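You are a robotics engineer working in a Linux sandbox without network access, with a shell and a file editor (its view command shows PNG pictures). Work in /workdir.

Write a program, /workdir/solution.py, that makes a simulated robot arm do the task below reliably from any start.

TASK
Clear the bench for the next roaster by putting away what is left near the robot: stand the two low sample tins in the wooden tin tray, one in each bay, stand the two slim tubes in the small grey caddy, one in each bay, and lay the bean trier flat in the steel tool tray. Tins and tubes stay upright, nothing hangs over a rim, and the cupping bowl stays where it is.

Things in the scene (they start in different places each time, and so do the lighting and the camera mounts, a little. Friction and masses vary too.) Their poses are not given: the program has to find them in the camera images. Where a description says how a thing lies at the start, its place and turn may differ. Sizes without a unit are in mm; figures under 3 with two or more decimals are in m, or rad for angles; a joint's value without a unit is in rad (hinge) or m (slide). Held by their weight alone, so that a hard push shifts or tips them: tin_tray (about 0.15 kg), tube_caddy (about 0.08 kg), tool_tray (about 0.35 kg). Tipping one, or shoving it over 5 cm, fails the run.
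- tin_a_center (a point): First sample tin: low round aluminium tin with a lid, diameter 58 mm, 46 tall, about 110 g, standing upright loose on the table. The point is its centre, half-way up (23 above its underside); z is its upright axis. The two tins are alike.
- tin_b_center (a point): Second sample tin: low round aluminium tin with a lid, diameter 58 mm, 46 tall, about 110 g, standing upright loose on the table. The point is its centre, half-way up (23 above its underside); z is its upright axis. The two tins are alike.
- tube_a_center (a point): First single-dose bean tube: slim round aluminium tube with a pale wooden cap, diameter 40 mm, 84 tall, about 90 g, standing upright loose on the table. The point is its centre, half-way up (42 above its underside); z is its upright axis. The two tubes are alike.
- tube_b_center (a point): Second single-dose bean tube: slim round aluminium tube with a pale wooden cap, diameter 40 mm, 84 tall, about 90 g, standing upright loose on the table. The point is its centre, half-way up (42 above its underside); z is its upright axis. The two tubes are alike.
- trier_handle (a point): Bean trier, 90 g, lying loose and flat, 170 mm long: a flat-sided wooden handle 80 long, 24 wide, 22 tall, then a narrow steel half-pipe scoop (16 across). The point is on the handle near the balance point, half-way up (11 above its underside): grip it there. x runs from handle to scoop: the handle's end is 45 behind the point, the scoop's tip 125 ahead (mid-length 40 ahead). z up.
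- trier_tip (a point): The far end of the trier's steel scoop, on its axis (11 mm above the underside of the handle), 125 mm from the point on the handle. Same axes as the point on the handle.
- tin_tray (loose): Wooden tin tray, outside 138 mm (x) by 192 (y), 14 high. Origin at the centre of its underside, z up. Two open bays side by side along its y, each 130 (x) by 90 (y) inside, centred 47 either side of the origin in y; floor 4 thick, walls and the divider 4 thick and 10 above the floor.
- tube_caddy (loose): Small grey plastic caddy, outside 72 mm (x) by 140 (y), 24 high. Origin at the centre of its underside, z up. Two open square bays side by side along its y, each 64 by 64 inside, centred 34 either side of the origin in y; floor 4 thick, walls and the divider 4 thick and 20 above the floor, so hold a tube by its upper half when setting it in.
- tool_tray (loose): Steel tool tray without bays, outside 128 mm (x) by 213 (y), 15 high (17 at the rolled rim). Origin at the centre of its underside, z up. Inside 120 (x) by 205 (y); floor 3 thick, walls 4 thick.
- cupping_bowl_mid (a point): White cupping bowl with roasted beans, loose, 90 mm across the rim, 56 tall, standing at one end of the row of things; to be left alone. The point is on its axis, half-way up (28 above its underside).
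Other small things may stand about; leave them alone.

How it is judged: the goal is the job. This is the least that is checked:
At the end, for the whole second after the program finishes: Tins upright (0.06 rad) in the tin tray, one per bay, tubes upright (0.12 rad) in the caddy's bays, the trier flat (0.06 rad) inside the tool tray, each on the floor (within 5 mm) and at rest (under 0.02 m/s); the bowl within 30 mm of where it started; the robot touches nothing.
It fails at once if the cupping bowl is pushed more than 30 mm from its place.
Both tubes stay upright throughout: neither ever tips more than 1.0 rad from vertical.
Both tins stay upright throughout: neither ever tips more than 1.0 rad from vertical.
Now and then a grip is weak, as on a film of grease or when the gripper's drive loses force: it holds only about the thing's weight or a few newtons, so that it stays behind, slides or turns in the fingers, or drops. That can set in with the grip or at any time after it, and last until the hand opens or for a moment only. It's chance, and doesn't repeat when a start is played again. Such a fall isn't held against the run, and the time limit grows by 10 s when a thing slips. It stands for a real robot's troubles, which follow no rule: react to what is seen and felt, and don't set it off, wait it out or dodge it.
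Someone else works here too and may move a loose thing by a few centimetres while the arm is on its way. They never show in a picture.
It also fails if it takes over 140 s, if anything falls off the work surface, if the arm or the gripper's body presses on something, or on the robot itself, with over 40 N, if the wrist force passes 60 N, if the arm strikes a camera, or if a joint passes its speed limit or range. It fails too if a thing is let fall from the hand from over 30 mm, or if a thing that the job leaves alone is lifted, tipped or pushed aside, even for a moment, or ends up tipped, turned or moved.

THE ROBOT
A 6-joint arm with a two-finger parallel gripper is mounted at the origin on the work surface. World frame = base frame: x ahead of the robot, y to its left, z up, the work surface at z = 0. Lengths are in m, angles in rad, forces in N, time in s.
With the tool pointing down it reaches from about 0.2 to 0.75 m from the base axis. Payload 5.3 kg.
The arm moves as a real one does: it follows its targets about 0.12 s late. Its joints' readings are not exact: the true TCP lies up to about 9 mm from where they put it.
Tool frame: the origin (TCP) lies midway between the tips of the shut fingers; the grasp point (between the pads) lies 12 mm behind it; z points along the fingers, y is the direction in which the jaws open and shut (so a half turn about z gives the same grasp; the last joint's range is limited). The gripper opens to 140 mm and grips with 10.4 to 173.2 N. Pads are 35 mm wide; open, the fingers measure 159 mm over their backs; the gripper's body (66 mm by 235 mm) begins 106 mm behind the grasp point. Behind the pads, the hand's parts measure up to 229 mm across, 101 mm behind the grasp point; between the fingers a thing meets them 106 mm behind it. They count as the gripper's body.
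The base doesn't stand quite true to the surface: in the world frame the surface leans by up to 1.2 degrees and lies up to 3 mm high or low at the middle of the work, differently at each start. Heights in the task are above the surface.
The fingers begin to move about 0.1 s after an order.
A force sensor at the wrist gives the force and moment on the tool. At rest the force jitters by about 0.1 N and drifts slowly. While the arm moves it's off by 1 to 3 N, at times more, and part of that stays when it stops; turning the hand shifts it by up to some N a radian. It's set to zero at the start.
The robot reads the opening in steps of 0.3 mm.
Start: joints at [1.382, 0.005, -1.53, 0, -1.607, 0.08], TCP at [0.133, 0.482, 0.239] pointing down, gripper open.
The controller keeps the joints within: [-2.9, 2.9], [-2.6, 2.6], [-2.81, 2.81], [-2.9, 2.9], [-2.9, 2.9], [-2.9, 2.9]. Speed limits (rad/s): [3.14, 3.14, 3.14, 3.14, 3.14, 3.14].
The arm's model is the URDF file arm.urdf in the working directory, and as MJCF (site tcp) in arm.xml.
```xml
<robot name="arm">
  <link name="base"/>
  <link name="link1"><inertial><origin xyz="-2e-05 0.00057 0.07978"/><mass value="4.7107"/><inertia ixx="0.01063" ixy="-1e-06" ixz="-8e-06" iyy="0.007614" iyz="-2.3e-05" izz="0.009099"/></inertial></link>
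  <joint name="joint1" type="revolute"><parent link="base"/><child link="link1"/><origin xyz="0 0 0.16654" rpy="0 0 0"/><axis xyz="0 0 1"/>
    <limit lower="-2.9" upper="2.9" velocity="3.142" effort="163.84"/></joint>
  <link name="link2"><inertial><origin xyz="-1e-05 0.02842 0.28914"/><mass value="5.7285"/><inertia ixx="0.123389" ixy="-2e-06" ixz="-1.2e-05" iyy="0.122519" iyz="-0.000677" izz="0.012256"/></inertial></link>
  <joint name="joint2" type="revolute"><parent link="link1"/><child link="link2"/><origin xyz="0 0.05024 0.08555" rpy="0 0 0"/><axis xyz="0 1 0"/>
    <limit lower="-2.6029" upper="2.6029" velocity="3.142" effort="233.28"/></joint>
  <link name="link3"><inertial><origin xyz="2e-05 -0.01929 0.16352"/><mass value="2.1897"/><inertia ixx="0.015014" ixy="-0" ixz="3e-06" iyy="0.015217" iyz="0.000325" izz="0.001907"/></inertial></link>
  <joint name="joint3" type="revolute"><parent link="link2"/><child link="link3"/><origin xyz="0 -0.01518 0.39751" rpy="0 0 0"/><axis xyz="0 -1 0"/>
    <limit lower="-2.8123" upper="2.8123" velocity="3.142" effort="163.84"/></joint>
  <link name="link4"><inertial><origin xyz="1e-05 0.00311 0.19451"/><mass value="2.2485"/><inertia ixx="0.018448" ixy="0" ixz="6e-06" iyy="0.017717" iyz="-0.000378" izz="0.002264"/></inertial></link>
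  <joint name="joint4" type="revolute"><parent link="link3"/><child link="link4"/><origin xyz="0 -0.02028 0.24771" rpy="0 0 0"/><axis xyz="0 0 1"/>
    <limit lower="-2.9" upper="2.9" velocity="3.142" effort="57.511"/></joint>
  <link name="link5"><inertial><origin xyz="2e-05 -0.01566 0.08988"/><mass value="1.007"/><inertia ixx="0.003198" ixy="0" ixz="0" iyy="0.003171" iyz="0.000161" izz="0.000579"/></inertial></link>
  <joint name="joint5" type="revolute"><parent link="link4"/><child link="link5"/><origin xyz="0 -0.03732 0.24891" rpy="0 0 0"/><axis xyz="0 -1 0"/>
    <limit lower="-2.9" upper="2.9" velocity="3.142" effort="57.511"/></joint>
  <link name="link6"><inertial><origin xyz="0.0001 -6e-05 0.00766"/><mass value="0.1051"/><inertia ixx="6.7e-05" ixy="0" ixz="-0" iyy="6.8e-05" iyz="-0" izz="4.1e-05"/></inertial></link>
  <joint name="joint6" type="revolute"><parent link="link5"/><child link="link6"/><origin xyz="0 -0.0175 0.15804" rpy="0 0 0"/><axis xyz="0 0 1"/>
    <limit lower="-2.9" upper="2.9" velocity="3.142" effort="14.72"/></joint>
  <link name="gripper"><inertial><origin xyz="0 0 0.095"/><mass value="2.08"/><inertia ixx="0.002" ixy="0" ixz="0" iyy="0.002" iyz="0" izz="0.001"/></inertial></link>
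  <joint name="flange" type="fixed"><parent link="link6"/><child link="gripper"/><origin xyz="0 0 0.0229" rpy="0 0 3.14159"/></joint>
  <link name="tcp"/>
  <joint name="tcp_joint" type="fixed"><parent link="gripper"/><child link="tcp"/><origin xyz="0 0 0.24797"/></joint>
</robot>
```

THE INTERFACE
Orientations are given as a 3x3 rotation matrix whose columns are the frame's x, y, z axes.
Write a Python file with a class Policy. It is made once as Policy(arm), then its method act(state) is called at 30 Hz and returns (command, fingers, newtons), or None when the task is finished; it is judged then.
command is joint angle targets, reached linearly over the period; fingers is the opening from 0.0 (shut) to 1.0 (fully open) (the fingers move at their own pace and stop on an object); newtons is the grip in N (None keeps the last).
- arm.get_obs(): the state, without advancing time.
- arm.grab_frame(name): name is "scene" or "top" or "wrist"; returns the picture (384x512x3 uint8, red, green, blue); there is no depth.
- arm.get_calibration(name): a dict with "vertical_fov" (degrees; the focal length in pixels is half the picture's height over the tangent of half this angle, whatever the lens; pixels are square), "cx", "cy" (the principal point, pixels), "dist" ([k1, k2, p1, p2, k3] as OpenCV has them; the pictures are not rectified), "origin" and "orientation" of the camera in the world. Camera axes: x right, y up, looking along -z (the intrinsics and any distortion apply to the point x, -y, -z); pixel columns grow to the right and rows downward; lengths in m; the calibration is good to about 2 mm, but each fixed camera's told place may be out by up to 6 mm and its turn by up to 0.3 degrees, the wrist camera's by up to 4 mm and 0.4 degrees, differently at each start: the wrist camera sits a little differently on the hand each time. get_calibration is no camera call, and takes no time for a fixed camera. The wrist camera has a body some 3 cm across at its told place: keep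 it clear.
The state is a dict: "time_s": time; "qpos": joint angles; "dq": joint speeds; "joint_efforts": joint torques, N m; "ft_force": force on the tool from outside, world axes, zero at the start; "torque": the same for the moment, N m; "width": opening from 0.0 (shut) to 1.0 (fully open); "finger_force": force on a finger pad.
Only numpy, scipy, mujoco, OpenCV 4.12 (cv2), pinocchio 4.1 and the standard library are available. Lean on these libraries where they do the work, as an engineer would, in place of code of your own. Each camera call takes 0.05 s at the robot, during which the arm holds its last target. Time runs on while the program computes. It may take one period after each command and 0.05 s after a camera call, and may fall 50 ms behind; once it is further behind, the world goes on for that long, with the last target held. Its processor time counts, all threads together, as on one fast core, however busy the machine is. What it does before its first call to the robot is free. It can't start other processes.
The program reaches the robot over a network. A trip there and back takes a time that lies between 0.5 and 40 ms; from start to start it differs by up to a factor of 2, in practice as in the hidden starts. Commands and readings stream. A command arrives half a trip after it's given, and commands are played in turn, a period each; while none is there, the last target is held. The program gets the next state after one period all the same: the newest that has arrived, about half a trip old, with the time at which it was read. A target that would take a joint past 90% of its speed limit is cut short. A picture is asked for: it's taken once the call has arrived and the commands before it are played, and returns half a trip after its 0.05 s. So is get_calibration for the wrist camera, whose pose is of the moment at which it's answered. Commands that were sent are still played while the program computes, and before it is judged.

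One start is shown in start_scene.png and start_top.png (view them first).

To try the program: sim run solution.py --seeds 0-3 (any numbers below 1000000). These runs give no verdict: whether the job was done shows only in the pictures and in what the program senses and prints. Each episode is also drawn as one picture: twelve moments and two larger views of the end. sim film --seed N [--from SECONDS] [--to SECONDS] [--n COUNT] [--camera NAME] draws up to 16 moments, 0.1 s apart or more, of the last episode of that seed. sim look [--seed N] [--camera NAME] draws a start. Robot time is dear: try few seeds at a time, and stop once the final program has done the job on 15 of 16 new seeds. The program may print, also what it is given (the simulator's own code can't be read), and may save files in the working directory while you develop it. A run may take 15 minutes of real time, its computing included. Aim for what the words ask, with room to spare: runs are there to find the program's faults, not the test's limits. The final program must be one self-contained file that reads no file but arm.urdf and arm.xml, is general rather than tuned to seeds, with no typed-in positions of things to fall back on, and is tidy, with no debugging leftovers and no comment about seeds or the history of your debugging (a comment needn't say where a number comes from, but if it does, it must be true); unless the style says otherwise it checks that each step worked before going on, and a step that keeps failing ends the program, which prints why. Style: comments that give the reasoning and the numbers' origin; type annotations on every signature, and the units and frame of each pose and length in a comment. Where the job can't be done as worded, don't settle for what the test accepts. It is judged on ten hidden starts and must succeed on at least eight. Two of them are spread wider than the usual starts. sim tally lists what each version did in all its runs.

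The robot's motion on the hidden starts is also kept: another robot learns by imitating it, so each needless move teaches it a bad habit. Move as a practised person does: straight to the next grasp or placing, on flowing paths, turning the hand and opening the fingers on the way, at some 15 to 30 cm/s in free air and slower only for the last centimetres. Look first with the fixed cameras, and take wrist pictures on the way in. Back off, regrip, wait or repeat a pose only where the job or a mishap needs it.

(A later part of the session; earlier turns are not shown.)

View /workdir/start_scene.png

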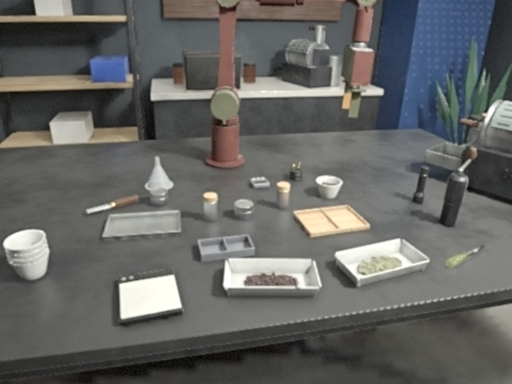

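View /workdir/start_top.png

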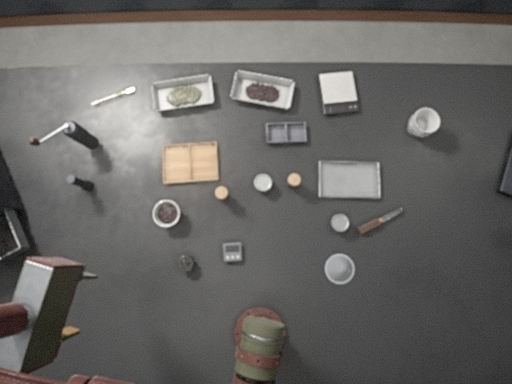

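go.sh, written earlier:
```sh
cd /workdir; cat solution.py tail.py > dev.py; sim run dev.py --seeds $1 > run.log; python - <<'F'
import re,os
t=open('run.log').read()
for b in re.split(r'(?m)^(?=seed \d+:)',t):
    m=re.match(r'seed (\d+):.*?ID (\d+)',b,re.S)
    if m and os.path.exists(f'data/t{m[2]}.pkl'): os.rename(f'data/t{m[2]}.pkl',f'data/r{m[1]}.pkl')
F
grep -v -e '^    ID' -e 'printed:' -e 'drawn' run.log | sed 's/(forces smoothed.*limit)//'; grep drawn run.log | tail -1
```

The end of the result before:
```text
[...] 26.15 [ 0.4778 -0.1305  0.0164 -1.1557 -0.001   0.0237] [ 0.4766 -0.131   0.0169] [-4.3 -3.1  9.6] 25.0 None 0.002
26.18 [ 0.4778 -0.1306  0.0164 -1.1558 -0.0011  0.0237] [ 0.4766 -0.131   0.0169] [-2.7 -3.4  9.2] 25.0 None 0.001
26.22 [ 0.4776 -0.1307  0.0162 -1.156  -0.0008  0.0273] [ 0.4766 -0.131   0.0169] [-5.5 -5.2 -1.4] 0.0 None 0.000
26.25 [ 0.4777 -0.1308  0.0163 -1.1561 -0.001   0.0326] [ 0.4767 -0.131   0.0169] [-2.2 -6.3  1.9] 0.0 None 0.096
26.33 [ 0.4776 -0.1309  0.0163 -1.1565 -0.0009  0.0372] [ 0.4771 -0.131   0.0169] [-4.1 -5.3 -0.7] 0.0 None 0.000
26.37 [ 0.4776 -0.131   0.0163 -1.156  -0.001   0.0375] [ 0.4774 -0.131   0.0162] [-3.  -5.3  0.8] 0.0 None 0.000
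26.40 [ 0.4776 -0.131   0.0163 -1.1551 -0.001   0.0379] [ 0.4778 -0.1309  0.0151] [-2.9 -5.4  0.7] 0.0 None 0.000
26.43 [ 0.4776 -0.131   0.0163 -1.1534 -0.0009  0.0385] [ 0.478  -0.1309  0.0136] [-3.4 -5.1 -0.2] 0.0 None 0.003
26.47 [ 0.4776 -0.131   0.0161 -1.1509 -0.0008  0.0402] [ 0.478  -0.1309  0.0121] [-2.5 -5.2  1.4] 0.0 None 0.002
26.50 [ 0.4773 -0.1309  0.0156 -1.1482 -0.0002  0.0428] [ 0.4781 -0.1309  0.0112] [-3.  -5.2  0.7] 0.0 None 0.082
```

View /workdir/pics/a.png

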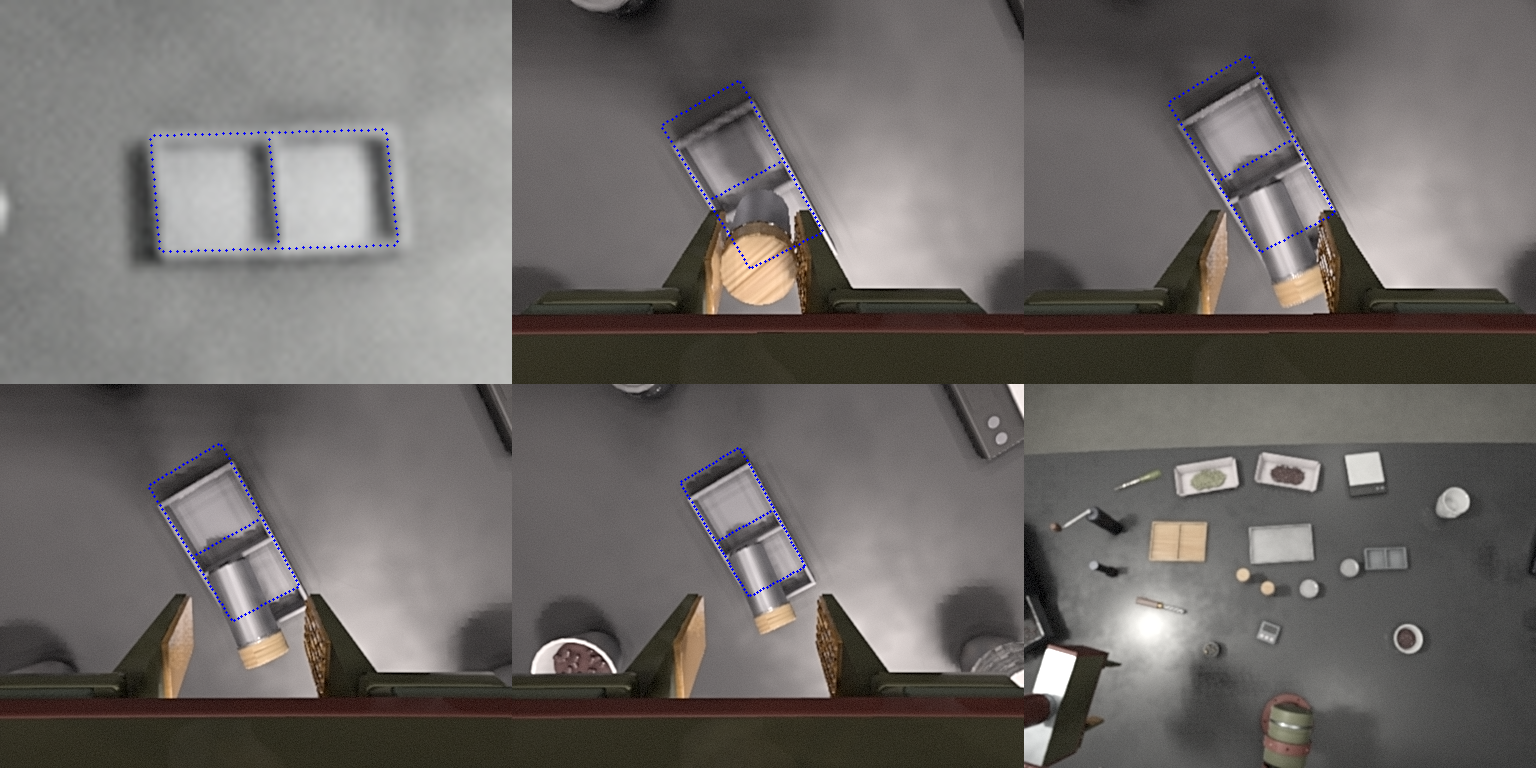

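```bash
cd /workdir && wc -l solution.py && sed -n 1,620p solution.py
```

```bash
cd /workdir && sed -n 620,1300p solution.py
```

```bash
cd /workdir && for f in go.sh tail0.py ov.py t5.py t6.py ev.py pic.py ed.py; do echo "#### $f"; cat $f; done; ls data pics | head -150
```

```text
1292 solution.py
"""Clear the bench: tins into the wooden tray, tubes into the caddy, the trier into the tool tray.

The top camera finds everything once. On the way to each grasp and each placing the wrist camera
measures the goal again, relative to the hand, which cancels the arm's own error and catches
things that someone has moved. Things are recognised by their outlines, whose sizes are known.

Units are m, rad, s and N. "World" is the base frame as the joint readings give it.
A thing's pose is [x, y, z, yaw] in the world, z being the height of its underside.
A hand pose is [x, y, z, yaw, pitch, gap]: the TCP in the world, the heading of the tool's x axis,
the lean about the jaw axis (0: fingers straight down) and the distance between the pads.
"""
from __future__ import annotations

import itertools
import math
from collections import deque
from typing import Any, Callable, Generator, Iterable, NamedTuple, Sequence

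import cv2
import mujoco
import numpy as np
from scipy import fft

cv2.setNumThreads(1)  # all threads count against the time budget

Array = np.ndarray
Steps = Generator[None, None, Any]  # a stretch of the job; yields once per control period

PERIOD = 1 / 30        # s
EXPOSURE = 0.05        # s, from a picture to the first state after it
ROWS, COLUMNS = 384, 512
X, Y, Z, YAW, PITCH, GAP = range(6)
BROWN, GREY = 1, -1    # wood and beans; metal, plastic and the bench

FULL_GAP = 0.140       # m, jaws fully open
PAD_HALF = 0.0175      # m, half a pad's width
FINGER = 0.012         # m, finger thickness: 9.5 mm at the tip and a little more further up
HAND_MASS = 2.3        # kg beyond the force sensor: the gripper's 2.08, a load and a margin
GRIP = 25.0            # N, over 20 times the weight of the heaviest thing
FIRM = 0.6 * GRIP      # N on a pad, below which the grip counts as weak
WRIST_RANGE = 2.5      # rad, hand heading either side of radial; joint 6 ends at 2.9
NEAREST, FARTHEST = 0.2, 0.78  # m from the base axis: the reach, where things are looked for

CRUISE = 0.27          # m/s in free air
CREEP = 0.02           # m/s into contact; the arm is about 9 N/mm stiff and stops 0.12 s late
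SPEED_UP, SLOW_DOWN = 0.9, 0.4  # m/s^2
LEVER = 0.16           # m of path that one radian of turning counts for
SIDE_ROOM = 0.015      # m, anything this near in plan view has to be passed over ...
HEAD_ROOM = 0.022      # m, ... by this much
LINED_UP = 0.011       # m, a correction that fits into the room beside the pads
STRANGER_HEIGHT = 0.115  # m, assumed for things of unknown shape
TOUCH = 5.0            # N, above the 1 to 3 N that the sensor is off by in motion
TRIES = 5              # per thing


class Mishap(Exception):
    """A step went wrong in a way that another try can mend."""


class WeakGrip(Mishap):
    """The thing is still between the fingers, but not safely."""


class Lost(Mishap):
    """A thing is not where it was expected."""

    def __init__(self, thing: Thing) -> None:
        super().__init__(f"the {thing.shape.name} is not where it was")
        self.thing = thing


class GiveUp(Exception):
    """The job cannot go on."""


# ---------------------------------------------------------------------------------- geometry

def turn(yaw: float, pitch: float = 0.0) -> Array:
    """Rotation by pitch about y, then by yaw about z (rad)."""
    c, s, cp, sp = math.cos(yaw), math.sin(yaw), math.cos(pitch), math.sin(pitch)
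    return np.array([[c * cp, -s, c * sp], [s * cp, c, s * sp], [-sp, 0.0, cp]])


def wrap(angle: float, period: float = 2 * math.pi) -> float:
    """The equivalent angle nearest to zero (rad)."""
    return (angle + period / 2) % period - period / 2


def ring(radius: float, z: float) -> Array:
    """Edge samples of a level circle: rows of point (m) and unit tangent."""
    a = np.linspace(0, 2 * math.pi, 48, endpoint=False)
    return np.c_[radius * np.cos(a), radius * np.sin(a), z + 0 * a, -np.sin(a), np.cos(a), 0 * a]


def line(start: Sequence[float], end: Sequence[float], step: float = 0.004) -> Array:
    """Edge samples of a straight line (m), about `step` apart."""
    span = np.subtract(end, start)
    length = np.linalg.norm(span)
    n = max(2, round(length / step))
    return np.c_[start + np.outer((np.arange(n) + 0.5) / n, span), np.tile(span / length, (n, 1))]


def box(hx: float, hy: float, z: float, x: float = 0.0, y: float = 0.0,
        step: float = 0.004) -> Array:
    """Edge samples of a level rectangle with half sizes hx, hy about x, y (m)."""
    corners = [(x + i * hx, y + j * hy, z) for i, j in ((1, -1), (1, 1), (-1, 1), (-1, -1))]
    return np.vstack([line(corners[i - 1], corners[i], step) for i in range(4)])


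def walls(hx: float, hy: float, z: float, divided: bool) -> Array:
    """Edge samples along the middle of a container's rim, which is 4 mm wide; hx, hy (m) are its
    outer half sizes."""
    divider = [line((0.004 - hx, 0, z), (hx - 0.004, 0, z))] if divided else []
    return np.vstack([box(hx - 0.002, hy - 0.002, z), *divider])


def both_sides(rim: Array, half: float) -> Array:
    """The edges `half` m to either side of a rim's middle, each with the rim on its left."""
    outwards = np.zeros_like(rim)
    outwards[:, :2] = rim[:, [4, 3]] * (half, -half)
    return np.vstack([rim + outwards, (rim - outwards) * (1, 1, 1, -1, -1, -1)])


def patch(colour: int, hx: float, hy: float, x: float = 0.0, y: float = 0.0, n: int = 9) -> Array:
    """Rows of x, y (m) and colour: n by n points on a rectangle with half sizes hx, hy about x, y."""
    xs, ys = np.meshgrid(np.linspace(x - hx, x + hx, n), np.linspace(y - hy, y + hy, n))
    return np.c_[xs.ravel(), ys.ravel(), np.full(n * n, colour)]


def block(xs: Sequence[float], ys: Sequence[float], zs: Sequence[float]) -> Array:
    """The corners (m) of a box with these bounds."""
    return np.array(list(itertools.product(xs, ys, zs)))


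def discs(edges: Array, radius: float) -> Array:
    """Rows of x, y, radius, top (m) that cover the given edge samples."""
    return np.c_[edges[:, :2], np.full(len(edges), radius), edges[:, 2]]


# ------------------------------------------------------------------------------------ things

class Shape(NamedTuple):
    """What is known of a kind of thing; lengths in m in its own frame, z up from the underside."""
    name: str
    top: float             # height of the outline that is searched for
    edges: Array           # that outline, as edge samples
    face: Array            # x, y points seen from above, and whether each is BROWN or GREY
    period: float          # rad of turn after which it looks the same; 0 if round
    bulk: Array            # discs (x, y, radius, top) that the hand must keep clear of
    min_score: float       # match below which it is not there (1 is perfect)
    ranging: float = 0.0   # how well its size in a wrist picture tells its height; 0: not at all
    width: float = 0.0     # between the pads when gripped
    tips: float = 0.0      # height of the fingertips when gripped
    home: str = ""         # the container it goes into
    slack: tuple[float, float] = (0.0, 0.0)  # how far it can be off a bay's centre, in x and y
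    bays: tuple[float, ...] = ()  # of a container: y of the bays' centres
    floor: float = 0.0     # of a container: the floor's thickness
    rim: Array = np.zeros((0, 6))  # of a container: the middle of its rim, as edge samples


def container(name: str, size: tuple[float, float, float], floor: float, bays: tuple[float, ...],
              colour: int, ranging: float) -> Shape:
    """The shape of an open box with this outer size (m)."""
    hx, hy, top = size[X] / 2, size[Y] / 2, size[Z]
    rim = walls(hx, hy, top, len(bays) > 1)
    return Shape(name, top, both_sides(rim, 0.002),
                 patch(colour, hx - 0.008, hy - 0.008), math.pi, discs(rim[::3], 0.004), 0.42,
                 ranging=ranging, bays=bays, floor=floor, rim=rim)


# Sizes are the task's. The round outlines measure 1 to 2 % under their nominal radius in the
# pictures (checked against touching the lids). Fingertips stay above the containers' walls, and
# on a tube's upper half.
TIN = Shape("tin", 0.046, ring(0.02875, 0.046), patch(GREY, 0.017, 0.017), 0.0,
            np.array([[0, 0, 0.029, 0.046]]), 0.72,
            ranging=0.0015, width=0.058, tips=0.020, home="tin tray", slack=(0.036, 0.016))
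TUBE = Shape("tube", 0.084, ring(0.0197, 0.084), patch(BROWN, 0.011, 0.011), 0.0,
             np.array([[0, 0, 0.020, 0.084]]), 0.62,
             ranging=0.0025, width=0.040, tips=0.043, home="caddy", slack=(0.012, 0.012))
# The trier's outline: the handle, the scoop's sides, and closely sampled cross edges (handle's
# ends, brass ferrule, tip), since they alone fix it lengthwise.
TRIER = Shape("trier", 0.018,
              np.vstack([*(line((-0.044, y, 0.019), (0.034, y, 0.019)) for y in (-0.0115, 0.0115)),
                         *(line((0.048, y, 0.011), (0.122, y, 0.011)) for y in (-0.008, 0.008)),
                         *(line((x, -half, z), (x, half, z), 0.0015) for x, half, z in (
                             (-0.045, 0.009, 0.020), (0.035, 0.009, 0.020),
                             (0.047, 0.005, 0.017), (0.125, 0.005, 0.011)))]),
              np.vstack([patch(BROWN, 0.042, 0.005), patch(GREY, 0.03, 0.004, 0.083, n=5),
                         patch(GREY, 0.003, 0.006, -0.054, n=3),
                         *(patch(GREY, 0.036, 0.002, y=y, n=4) for y in (-0.026, 0.026))]),
              2 * math.pi, discs(line((-0.040, 0, 0.022), (0.120, 0, 0.022), 0.012), 0.013), 0.36,
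              width=0.024, tips=0.006, home="tool tray", slack=(0.048, 0.1025))
BOWL = Shape("bowl", 0.056, ring(0.044, 0.056), patch(BROWN, 0.015, 0.015), 0.0,
             np.array([[0, 0, 0.046, 0.056]]), 0.38)
TIN_TRAY = container("tin tray", (0.138, 0.192, 0.014), 0.004, (-0.047, 0.047), BROWN, 0.005)
CADDY = container("caddy", (0.072, 0.140, 0.024), 0.004, (-0.034, 0.034), GREY, 0.004)
TOOL_TRAY = container("tool tray", (0.128, 0.213, 0.016), 0.003, (0.0,), GREY, 0.0)
TRIER_ENDS = (-0.045, 0.125)  # m along its x


class Thing:
    """One thing on the bench and where it was last seen."""

    def __init__(self, shape: Shape, pose: Array) -> None:
        self.shape = shape
        self.pose = pose  # world
        self.surveyed = pose[:2].copy()   # m, world: where the top camera saw it
        self.offset: Array | None = None  # m, from there to where the wrist camera first saw it
        self.stowed = False
        self.failures = 0

    def to_world(self, points: Array) -> Array:
        """Points (m) from the thing's frame into the world."""
        return points @ turn(self.pose[YAW]).T + self.pose[:3]

    def to_own(self, points: Array) -> Array:
        """Points (m) from the world into the thing's frame."""
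        return (points - self.pose[:3]) @ turn(self.pose[YAW])

    def solid(self) -> Array:
        """World points (m) that span it, from its outline down to its underside."""
        top = self.shape.edges[:, :3]
        return self.to_world(np.vstack([top, top * (1, 1, 0)]))

    def bulk(self) -> Array:
        """Its discs (x, y, radius, top) in the world."""
        own = self.shape.bulk
        points = self.to_world(own[:, [0, 1, 3]])
        return np.c_[points[:, :2], own[:, 2], points[:, 2]]


class Surface:
    """The bench's height in the world, by Gaussian-process regression on what was measured."""
    MEAN = 0.005  # m; touches find the bench about this much above where the joints put it

    def __init__(self) -> None:
        self.samples: list[Array] = []  # x, y, z (m, world) and the likely error of z

    @staticmethod
    def _kernel(a: Array, b: Array) -> Array:
        """Covariance (m^2): an offset, a lean of up to 1.2 degrees, and the arm's smooth error."""
        middle = (0.5, 0.0)  # m, world: half-way out in the reach
        apart = ((a[:, None] - b[None]) ** 2).sum(-1)
        return (0.005 ** 2 + 0.012 ** 2 * (a - middle) @ (b - middle).T
                + 0.0015 ** 2 * np.exp(-apart / (2 * 0.25 ** 2)))

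    def height(self, at: Array) -> float:
        """z (m, world) of the bench under the world point `at`."""
        if not self.samples:
            return self.MEAN
        known = np.array(self.samples)
        prior = self._kernel(known[:, :2], known[:, :2]) + np.diag(known[:, 3] ** 2)
        weights = np.linalg.solve(prior, known[:, 2] - self.MEAN)
        return self.MEAN + float(self._kernel(at[None, :2], known[:, :2])[0] @ weights)


# ------------------------------------------------------------------------------------ vision

class Camera(NamedTuple):
    """A pinhole camera with radial distortion; origin (m) and axes in the world or the tool."""
    focal: float
    centre: Array
    dist: Array
    origin: Array
    axes: Array

    @staticmethod
    def told(calibration: dict[str, Any]) -> Camera:
        """The camera in the world, as the robot reports it."""
        focal = ROWS / 2 / math.tan(math.radians(calibration["vertical_fov"]) / 2)
        return Camera(focal, np.array([calibration["cx"], calibration["cy"]]),
                      *(np.array(calibration[key]) for key in ("dist", "origin", "orientation")))

    def moved(self, shift: Array, rotation: Array) -> Camera:
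        """The camera in the frame in which its present frame has this origin (m) and rotation."""
        return self._replace(origin=shift + rotation @ self.origin, axes=rotation @ self.axes)

    def project(self, points: Array) -> Array:
        """Pixels (column, row) of points (m). Unlike cv2.projectPoints it spares the Jacobian."""
        local = (points - self.origin) @ self.axes
        depth = np.maximum(-local[..., 2], 1e-3)
        u, v = local[..., 0] / depth, -local[..., 1] / depth
        r2 = np.minimum(u * u + v * v, 2.0)  # the polynomial folds back far outside the picture
        gain = self.focal * (1 + r2 * (self.dist[0] + r2 * self.dist[1]))
        return np.stack([u * gain, v * gain], -1) + self.centre


class View:
    """A camera, and which of its pixels are not hidden by something known."""

    def __init__(self, camera: Camera) -> None:
        self.camera = camera
        self.clear = np.zeros((ROWS, COLUMNS), np.uint8)
        self.clear[2:-2, 2:-2] = 1

    def hide(self, points: Array, border: int = 3) -> None:
        """Ignore the convex solid spanned by these points (m), plus a border in pixels."""
        hull = cv2.convexHull(np.rint(self.camera.project(points)).astype(np.int32))
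        cv2.fillConvexPoly(self.clear, hull, 0)
        cv2.polylines(self.clear, [hull], True, 0, 2 * border + 1)

    def shows(self, pixels: Array) -> Array:
        """Whether each pixel (column, row) is in the picture and not hidden."""
        at = np.clip(np.rint(pixels).astype(int), 0, (COLUMNS - 1, ROWS - 1))
        return self.clear[at[..., 1], at[..., 0]] > 0

    def share_shown(self, thing: Thing) -> float:
        """The share of a thing's outline that is in sight."""
< truncated lines 310-347 >
... @ rotation.T).T
    np.add.at(layers[0], (row, column), (tx * tx - ty * ty) / len(tx))
    np.add.at(layers[1], (row, column), 2 * tx * ty / len(tx))
    column, row = np.rint(shape.face[:, :2] @ rotation.T / cell).astype(int).T
    np.add.at(layers[2], (row, column), 0.25 * shape.face[:, 2] / len(row))
    column, row = np.rint(shape.rim[:, :2] @ rotation.T / cell).astype(int).T
    np.add.at(layers[3], (row, column), 0.4 / max(len(row), 1))
    return layers


def search(picture: Picture, shape: Shape, guess: Array, spread: Sequence[float],
           yaws: Iterable[float], cell: float, taken: Sequence[Array] = ()) -> tuple[Array, float]:
    """The best pose (world) within `spread` (m in x and y) of `guess`, and its score.

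    Places in `taken` (world) belong to other things. `cell` (m) is the grid's pitch.
    """
    radius = np.hypot(*shape.edges[:, :2].T).max()
    counts = [fft.next_fast_len(int(2 * (s + radius) / cell) + 4, True) for s in spread]
    xs, ys = (guess[i] + (np.arange(n) - n // 2) * cell for i, n in enumerate(counts))
    tone, clear = picture.plan_view(xs, ys, guess[Z] + shape.top)
    xx, yy, xy = (cv2.GaussianBlur(part, (3, 3), 0.55) for part in structure(tone))
    strength = xx + yy + (6 * cell) ** 2  # edges fainter than 0.6 % a mm count for less
    colour = np.clip((tone[..., 1] - picture.grey - 0.12) / 0.07, GREY, BROWN)
    # A rim is lighter than the shade on either side, which tells it from the shadows' edges.
    ridge = np.clip((tone[..., 0] - cv2.GaussianBlur(tone[..., 0], (0, 0), 0.004 / cell)) / 0.2, -1, 1)
    evidence = np.stack([(yy - xx) / strength, -2 * xy / strength, colour, ridge]) * clear
    spectrum = fft.rfft2(evidence)

    gx, gy = xs[None], ys[:, None]
    allowed = (abs(gx - guess[X]) <= spread[0]) & (abs(gy - guess[Y]) <= spread[1])
    allowed &= (np.hypot(gx, gy) > NEAREST) & (np.hypot(gx, gy) < FARTHEST)
    for place in taken:
        allowed &= np.hypot(gx - place[X], gy - place[Y]) > 0.025
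    handicap = np.where(allowed, 0.03 * np.hypot(gx - guess[X], gy - guess[Y]) / max(spread), 9)
    best, pose = -1.0, guess
    for yaw in yaws:
        product = spectrum * fft.rfft2(template(shape, yaw, cell, clear.shape)).conj()
        scores = fft.irfft2(product.sum(0), clear.shape) - handicap
        row, column = np.unravel_index(scores.argmax(), scores.shape)
        if scores[row, column] > best:
            best, pose = float(scores[row, column]), np.array([xs[column], ys[row], guess[Z], yaw])
    # Hidden edges are forgiven, up to a point. Right colours add nothing, wrong ones cost 0.5.
    return pose, best / max(picture.share_shown(Thing(shape, pose)), 0.4) - 0.25


def edge_offsets(image: Array, pixels: Array, normals: Array, reach: float,
                 ridge: int) -> tuple[Array, Array]:
    """Distance (pixels) along each normal to the clearest edge within reach, and its strength.

    If `ridge` is not 0, a light line that many pixels wide is looked for instead of an edge.
    """
    skip = 2 * ridge or 1  # half pixels to either side, for the contrast
    steps = np.arange(-2 * reach - skip - 1, 2 * reach + skip + 1.5) / 2
    rays = (pixels[:, None] + steps[None, :, None] * normals[:, None]).astype(np.float32)
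    profile = np.atleast_3d(cv2.remap(image, rays, None, cv2.INTER_LINEAR, None, cv2.BORDER_REPLICATE))
    left, right = profile[:, :-2 * skip], profile[:, 2 * skip:]
    if ridge:
        middle = profile[:, skip:-skip]
        slope = (middle - 0.25 * np.minimum(left, right) - 0.75 * np.maximum(left, right)).mean(2)
    else:
        slope = np.linalg.norm(right - left, axis=2)
    before, here, after, steps = slope[:, :-2], slope[:, 1:-1], slope[:, 2:], steps[skip + 1:-skip - 1]
    merit = here * ((here >= before) & (here > after)) * np.exp(-0.5 * (steps / reach) ** 2)
    peak = np.arange(len(pixels)), merit.argmax(1)
    bend = np.minimum(before[peak] - 2 * here[peak] + after[peak], -1e-6)
    shift = np.clip(0.25 * (before[peak] - after[peak]) / bend, -0.25, 0.25)
    return steps[peak[1]] + shift, np.clip(merit[peak] / 10, 0, 1)  # 10 grey levels are plain to see


def fit_edges(picture: Picture, passes: Sequence[tuple[Array, float]],
              draw: Callable[[Array], Array], sigma: Array,
              ridge: int = 0) -> tuple[Array, float]:
    """Parameters that lay a model on the picture's edges, and the share of it that they explain.

    `draw` gives the pixels of the edge samples, and of points just beyond them along the edges.
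    `sigma` is the parameters' prior spread about zero; each pass is an image and a reach (pixels).
    For `ridge` see edge_offsets.
    """
    params = np.zeros(len(sigma))
    for image, reach in passes:
        pixels, beyond = draw(params)
        normals = (beyond - pixels)[:, ::-1] * (1, -1)
        normals /= np.linalg.norm(normals, axis=1, keepdims=True) + 1e-12
        jacobian = np.stack([((draw(params + 1e-5 * unit)[0] - pixels) * normals).sum(1) / 1e-5
                             for unit in np.eye(len(params))], 1)
        offsets, strength = edge_offsets(image, pixels, normals, reach, ridge)
        shown = picture.shows(pixels)
        strength *= shown
        step = np.zeros(len(params))
        for _ in range(4):  # reweighted least squares, so that stray edges lose their say
            weight = 0.25 * strength / (1 + (4 * (offsets - jacobian @ step) / reach) ** 2)
            step = np.linalg.solve(jacobian.T @ (jacobian * weight[:, None]) + np.diag(sigma ** -2),
                                   jacobian.T @ (weight * offsets) - params / sigma ** 2)
        params = params + step
    return params, strength[abs(offsets - jacobian @ step) < 1.3].sum() / max(shown.sum(), 1)


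def with_tangents(edges: Array) -> Array:
    """The edge samples' points, and points 0.1 mm further along the edges (m)."""
    return np.stack([edges[:, :3], edges[:, :3] + 1e-4 * edges[:, 3:]])


def refine(picture: Picture, shape: Shape, pose: Array, z_give: float = 0.0,
           xy_give: float = 0.01) -> tuple[Array, float]:
    """The pose (world) to a fraction of a pixel, and its support.

    The gives (m) say how far off the starting pose may be in height and in plan.
    """
    edges, ridge = shape.edges, 0
    rim_pixels = round(0.004 * picture.camera.focal / math.dist(picture.camera.origin, pose[:3]))
    if shape.bays and rim_pixels >= 3:  # a rim's middle stays put in blur, while its edges spread
        edges, ridge = shape.rim, rim_pixels
    elif shape.bays:  # from afar only the outer edge is resolved
        edges = box(*shape.edges[:, :3].max(0))
    if shape is TUBE:  # where the cap's side shows, it is hard to tell from its top
        towards = picture.camera.origin[:2] - pose[:2]
        edges = edges[edges[:, :2] @ towards < 0.5 * np.linalg.norm(towards) * shape.width / 2]
    model = with_tangents(edges)
    change, support = fit_edges(
        picture, [(picture.colour, reach) for reach in (1.5 + 1.5 * rim_pixels, 2.5, 2.5)],
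        lambda p: picture.camera.project(Thing(shape, pose + p).to_world(model)),
        np.array([xy_give, xy_give, z_give, 10 * xy_give * bool(shape.period)]) + 1e-6, ridge)
    return pose + change, support


def locate(picture: Picture, shape: Shape, guess: Array, spread: float, yaws: Iterable[float],
           taken: Sequence[Array]) -> Array | None:
    """A thing's pose (world) in a wrist picture, within `spread` (m) of the guess, if it shows."""
    pose, score = search(picture, shape, guess, (spread, spread), yaws,
                         0.0025 if shape.period else 0.002, taken)
    if score < shape.min_score:
        return None
    # The coarse match can be one edge off where several run side by side. So the fine fit starts
    # from the guess as well, and if need be from all round the match; the best supported wins.
    z_give = 0.004 if shape.ranging else 0.0
    fits = [refine(picture, shape, start, z_give) for start in (pose, guess)]
    if max(support for _, support in fits) < 0.8:
        fits += [refine(picture, shape, pose + np.r_[turn(pose[YAW]) @ shift, 0], z_give)
                 for shift in block((-0.003, 0.003), (-0.003, 0.003), [0])]
    # Where the picture can't tell, as along a tray whose ends are hidden, the guess decides.
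    pose, support = max(fits, key=lambda fit: fit[1] - 4 * math.dist(fit[0][:2], guess[:2]))
    enough = picture.share_shown(Thing(shape, pose)) > (0.25 if shape.period else 0.5)
    return pose if enough and support > 0.55 else None


def all_yaws(shape: Shape) -> Array:
    """Every distinct turn of the shape (rad), in steps that move its ends by about 8 mm."""
    return np.arange(0, max(shape.period, 0.01), math.radians(4))


def find_strangers(picture: Picture) -> Array:
    """Discs (x, y, radius, top; m, world) over whatever has sharp edges and is not yet hidden."""
    cell, pooled = 0.004, 4
    xs, ys = np.arange(0, FARTHEST + 0.1, cell), np.arange(-FARTHEST, FARTHEST, cell)
    tone, clear = picture.plan_view(xs, ys, 0.02)
    xx, yy, _ = structure(tone)
    sharp = ((xx + yy > 0.075 ** 2) & (clear > 0)).astype(np.uint8)
    sharp = cv2.morphologyEx(sharp, cv2.MORPH_CLOSE, np.ones((5, 5)))
    solid = np.zeros_like(sharp)
    for outline in cv2.findContours(sharp, cv2.RETR_EXTERNAL, cv2.CHAIN_APPROX_SIMPLE)[0]:
        hull = cv2.convexHull(outline)
        mask = cv2.fillConvexPoly(np.zeros_like(sharp), hull, 1)
        # A shadow's edge is a thin arc; a thing's edges go round an area.
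        if cv2.countNonZero(mask & sharp) * cell ** 2 > 0.028 ** 2:
            solid |= mask & clear
    rows, columns = np.nonzero(cv2.dilate(solid, np.ones((3, 3)))[::pooled, ::pooled])
    return np.c_[xs[columns * pooled], ys[rows * pooled],
                 np.tile((0.012, STRANGER_HEIGHT), (len(rows), 1))]


# The open hand's silhouette in the wrist picture (m, tool frame), measured from the mean of many
# pictures: for each finger the pad's tip, the pad's far side and the back; then the body's edge.
HAND_OUTLINE = np.vstack([line(ends[:3], ends[3:], 0.002) for ends in np.array([
    (0.0135, -0.0706, 0.000, -0.0125, -0.0706, 0.000),
    (-0.0165, -0.0700, -0.003, -0.0164, -0.0700, -0.043),
    (0.0165, -0.0795, -0.004, 0.0185, -0.0826, -0.088),
    (0.0135, 0.0704, 0.000, -0.0125, 0.0708, 0.000),
    (-0.0136, 0.0700, -0.003, -0.0160, 0.0700, -0.043),
    (0.0165, 0.0793, -0.004, 0.0185, 0.0825, -0.088),
    (0.0355, -0.0300, -0.1316, 0.0355, 0.0300, -0.1316)])])


def calibrate_mount(frame: Array, told: Camera) -> Camera:
    """The wrist camera in the tool frame, corrected by where it sees the fully open hand."""
    def nudged(p: Array) -> Camera:
        return told._replace(origin=told.origin + p[:3], axes=cv2.Rodrigues(p[3:])[0] @ told.axes)

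    picture = Picture(frame, told)
    # The hand is coloured and the bench grey. That gives one edge only, for the coarse passes.
    tint = np.log(picture.colour + 10)
    tint -= tint.mean(2, keepdims=True)
    tint -= np.median(tint[:ROWS // 2:4, ::4], (0, 1))
    coloured = 100 * (np.linalg.norm(tint, axis=2) > 0.08).astype(np.float32)
    coloured = cv2.morphologyEx(coloured, cv2.MORPH_CLOSE, np.ones((5, 5)))
    coloured = cv2.GaussianBlur(coloured, (0, 0), 0.8)
    model = with_tangents(HAND_OUTLINE)
    change, support = fit_edges(
        picture, [(coloured, 24), (coloured, 10), (coloured, 4), (picture.colour, 2),
                  (picture.colour, 1.5)],
        lambda p: nudged(p).project(model), np.repeat([0.003, 0.004], 3))
    return nudged(change) if support > 0.5 else told


def hand_solids(gap: float, beyond: float) -> list[Array]:
    """Corner points (m, tool frame) of the parts of the hand that the wrist camera sees.

    The first `beyond` m of the fingers are left out: they are behind what is being looked at.
    """
    solids = [block((-0.036, 0.036), (-0.12, 0.12), (-0.1316, -0.15))]
    for side in (-1, 1):
        face = side * gap / 2
        solids.append(block((-0.018, 0.018), (face, face + side * FINGER), (-beyond, -0.13)))
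        solids.append(block((-0.021, 0.021), (face, face + side * 0.05), (-0.093, -0.13)))
    return solids


# ------------------------------------------------------------------------------------ motion

def tool_axes(hand: Array) -> Array:
    """The tool's orientation in the world for a hand pose."""
    return turn(hand[YAW], hand[PITCH]) * (1, -1, -1)


class Kinematics:
    """Forward and inverse kinematics of the TCP."""

    def __init__(self) -> None:
        self.model = mujoco.MjModel.from_xml_path("arm.xml")
        self.data = mujoco.MjData(self.model)

    def forward(self, joints: Array) -> tuple[Array, Array]:
        """Position (m) and orientation of the TCP in the world."""
        self.data.qpos[:] = joints
        mujoco.mj_kinematics(self.model, self.data)
        site = self.data.site("tcp")
        return site.xpos.copy(), site.xmat.reshape(3, 3).copy()

    def solids(self, joints: Array) -> list[Array]:
        """Corner points (m, world) of generous boxes around the arm's links and the hand."""
        position, axes = self.forward(joints)
        cube = block(*[(-0.07, 0.07)] * 3)
        links = [np.vstack([a + cube, b + cube]) for a, b in itertools.pairwise(self.data.xpos)]
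        hand = [block((-0.02, 0.02), (-0.085, 0.085), (0, -0.12)),
                block((-0.04, 0.10), (-0.12, 0.12), (-0.11, -0.25))]
        return links + [solid @ axes.T + position for solid in hand]

    def jacobian(self, joints: Array) -> Array:
        """The TCP's linear and angular velocity in the world per joint speed."""
        self.forward(joints)
        mujoco.mj_comPos(self.model, self.data)
        jacobian = np.zeros((6, 6))
        mujoco.mj_jacSite(self.model, self.data, jacobian[:3], jacobian[3:], 0)
        return jacobian

    def inverse(self, hand: Array, joints: Array) -> Array:
        """Joint angles (rad) for a hand pose, by Newton's method from the nearby `joints`."""
        for _ in range(3):
            position, axes = self.forward(joints)
            error = np.r_[hand[:3] - position, cv2.Rodrigues(tool_axes(hand) @ axes.T)[0].ravel()]
            jacobian = self.jacobian(joints)
            joints = joints + np.linalg.solve(jacobian.T @ jacobian + 1e-5 * np.eye(6),
                                              jacobian.T @ error)
        return np.clip(joints, *(0.98 * self.model.jnt_range.T))


def hand_frame(hands: Array, obstacles: Array) -> tuple[Array, Array]:
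    """The obstacles' centres (m) ahead of and to the left of each hand pose, in plan view."""
    dx, dy = obstacles[:, X] - hands[:, X, None], obstacles[:, Y] - hands[:, Y, None]
    c, s = np.cos(hands[:, YAW, None]), np.sin(hands[:, YAW, None])
    return c * dx + s * dy, c * dy - s * dx


def finger_room(hands: Array, obstacles: Array) -> Array:
    """Distance (m) in plan view from the fingers at each hand pose to each obstacle disc."""
    ahead, left = hand_frame(hands, obstacles)
```

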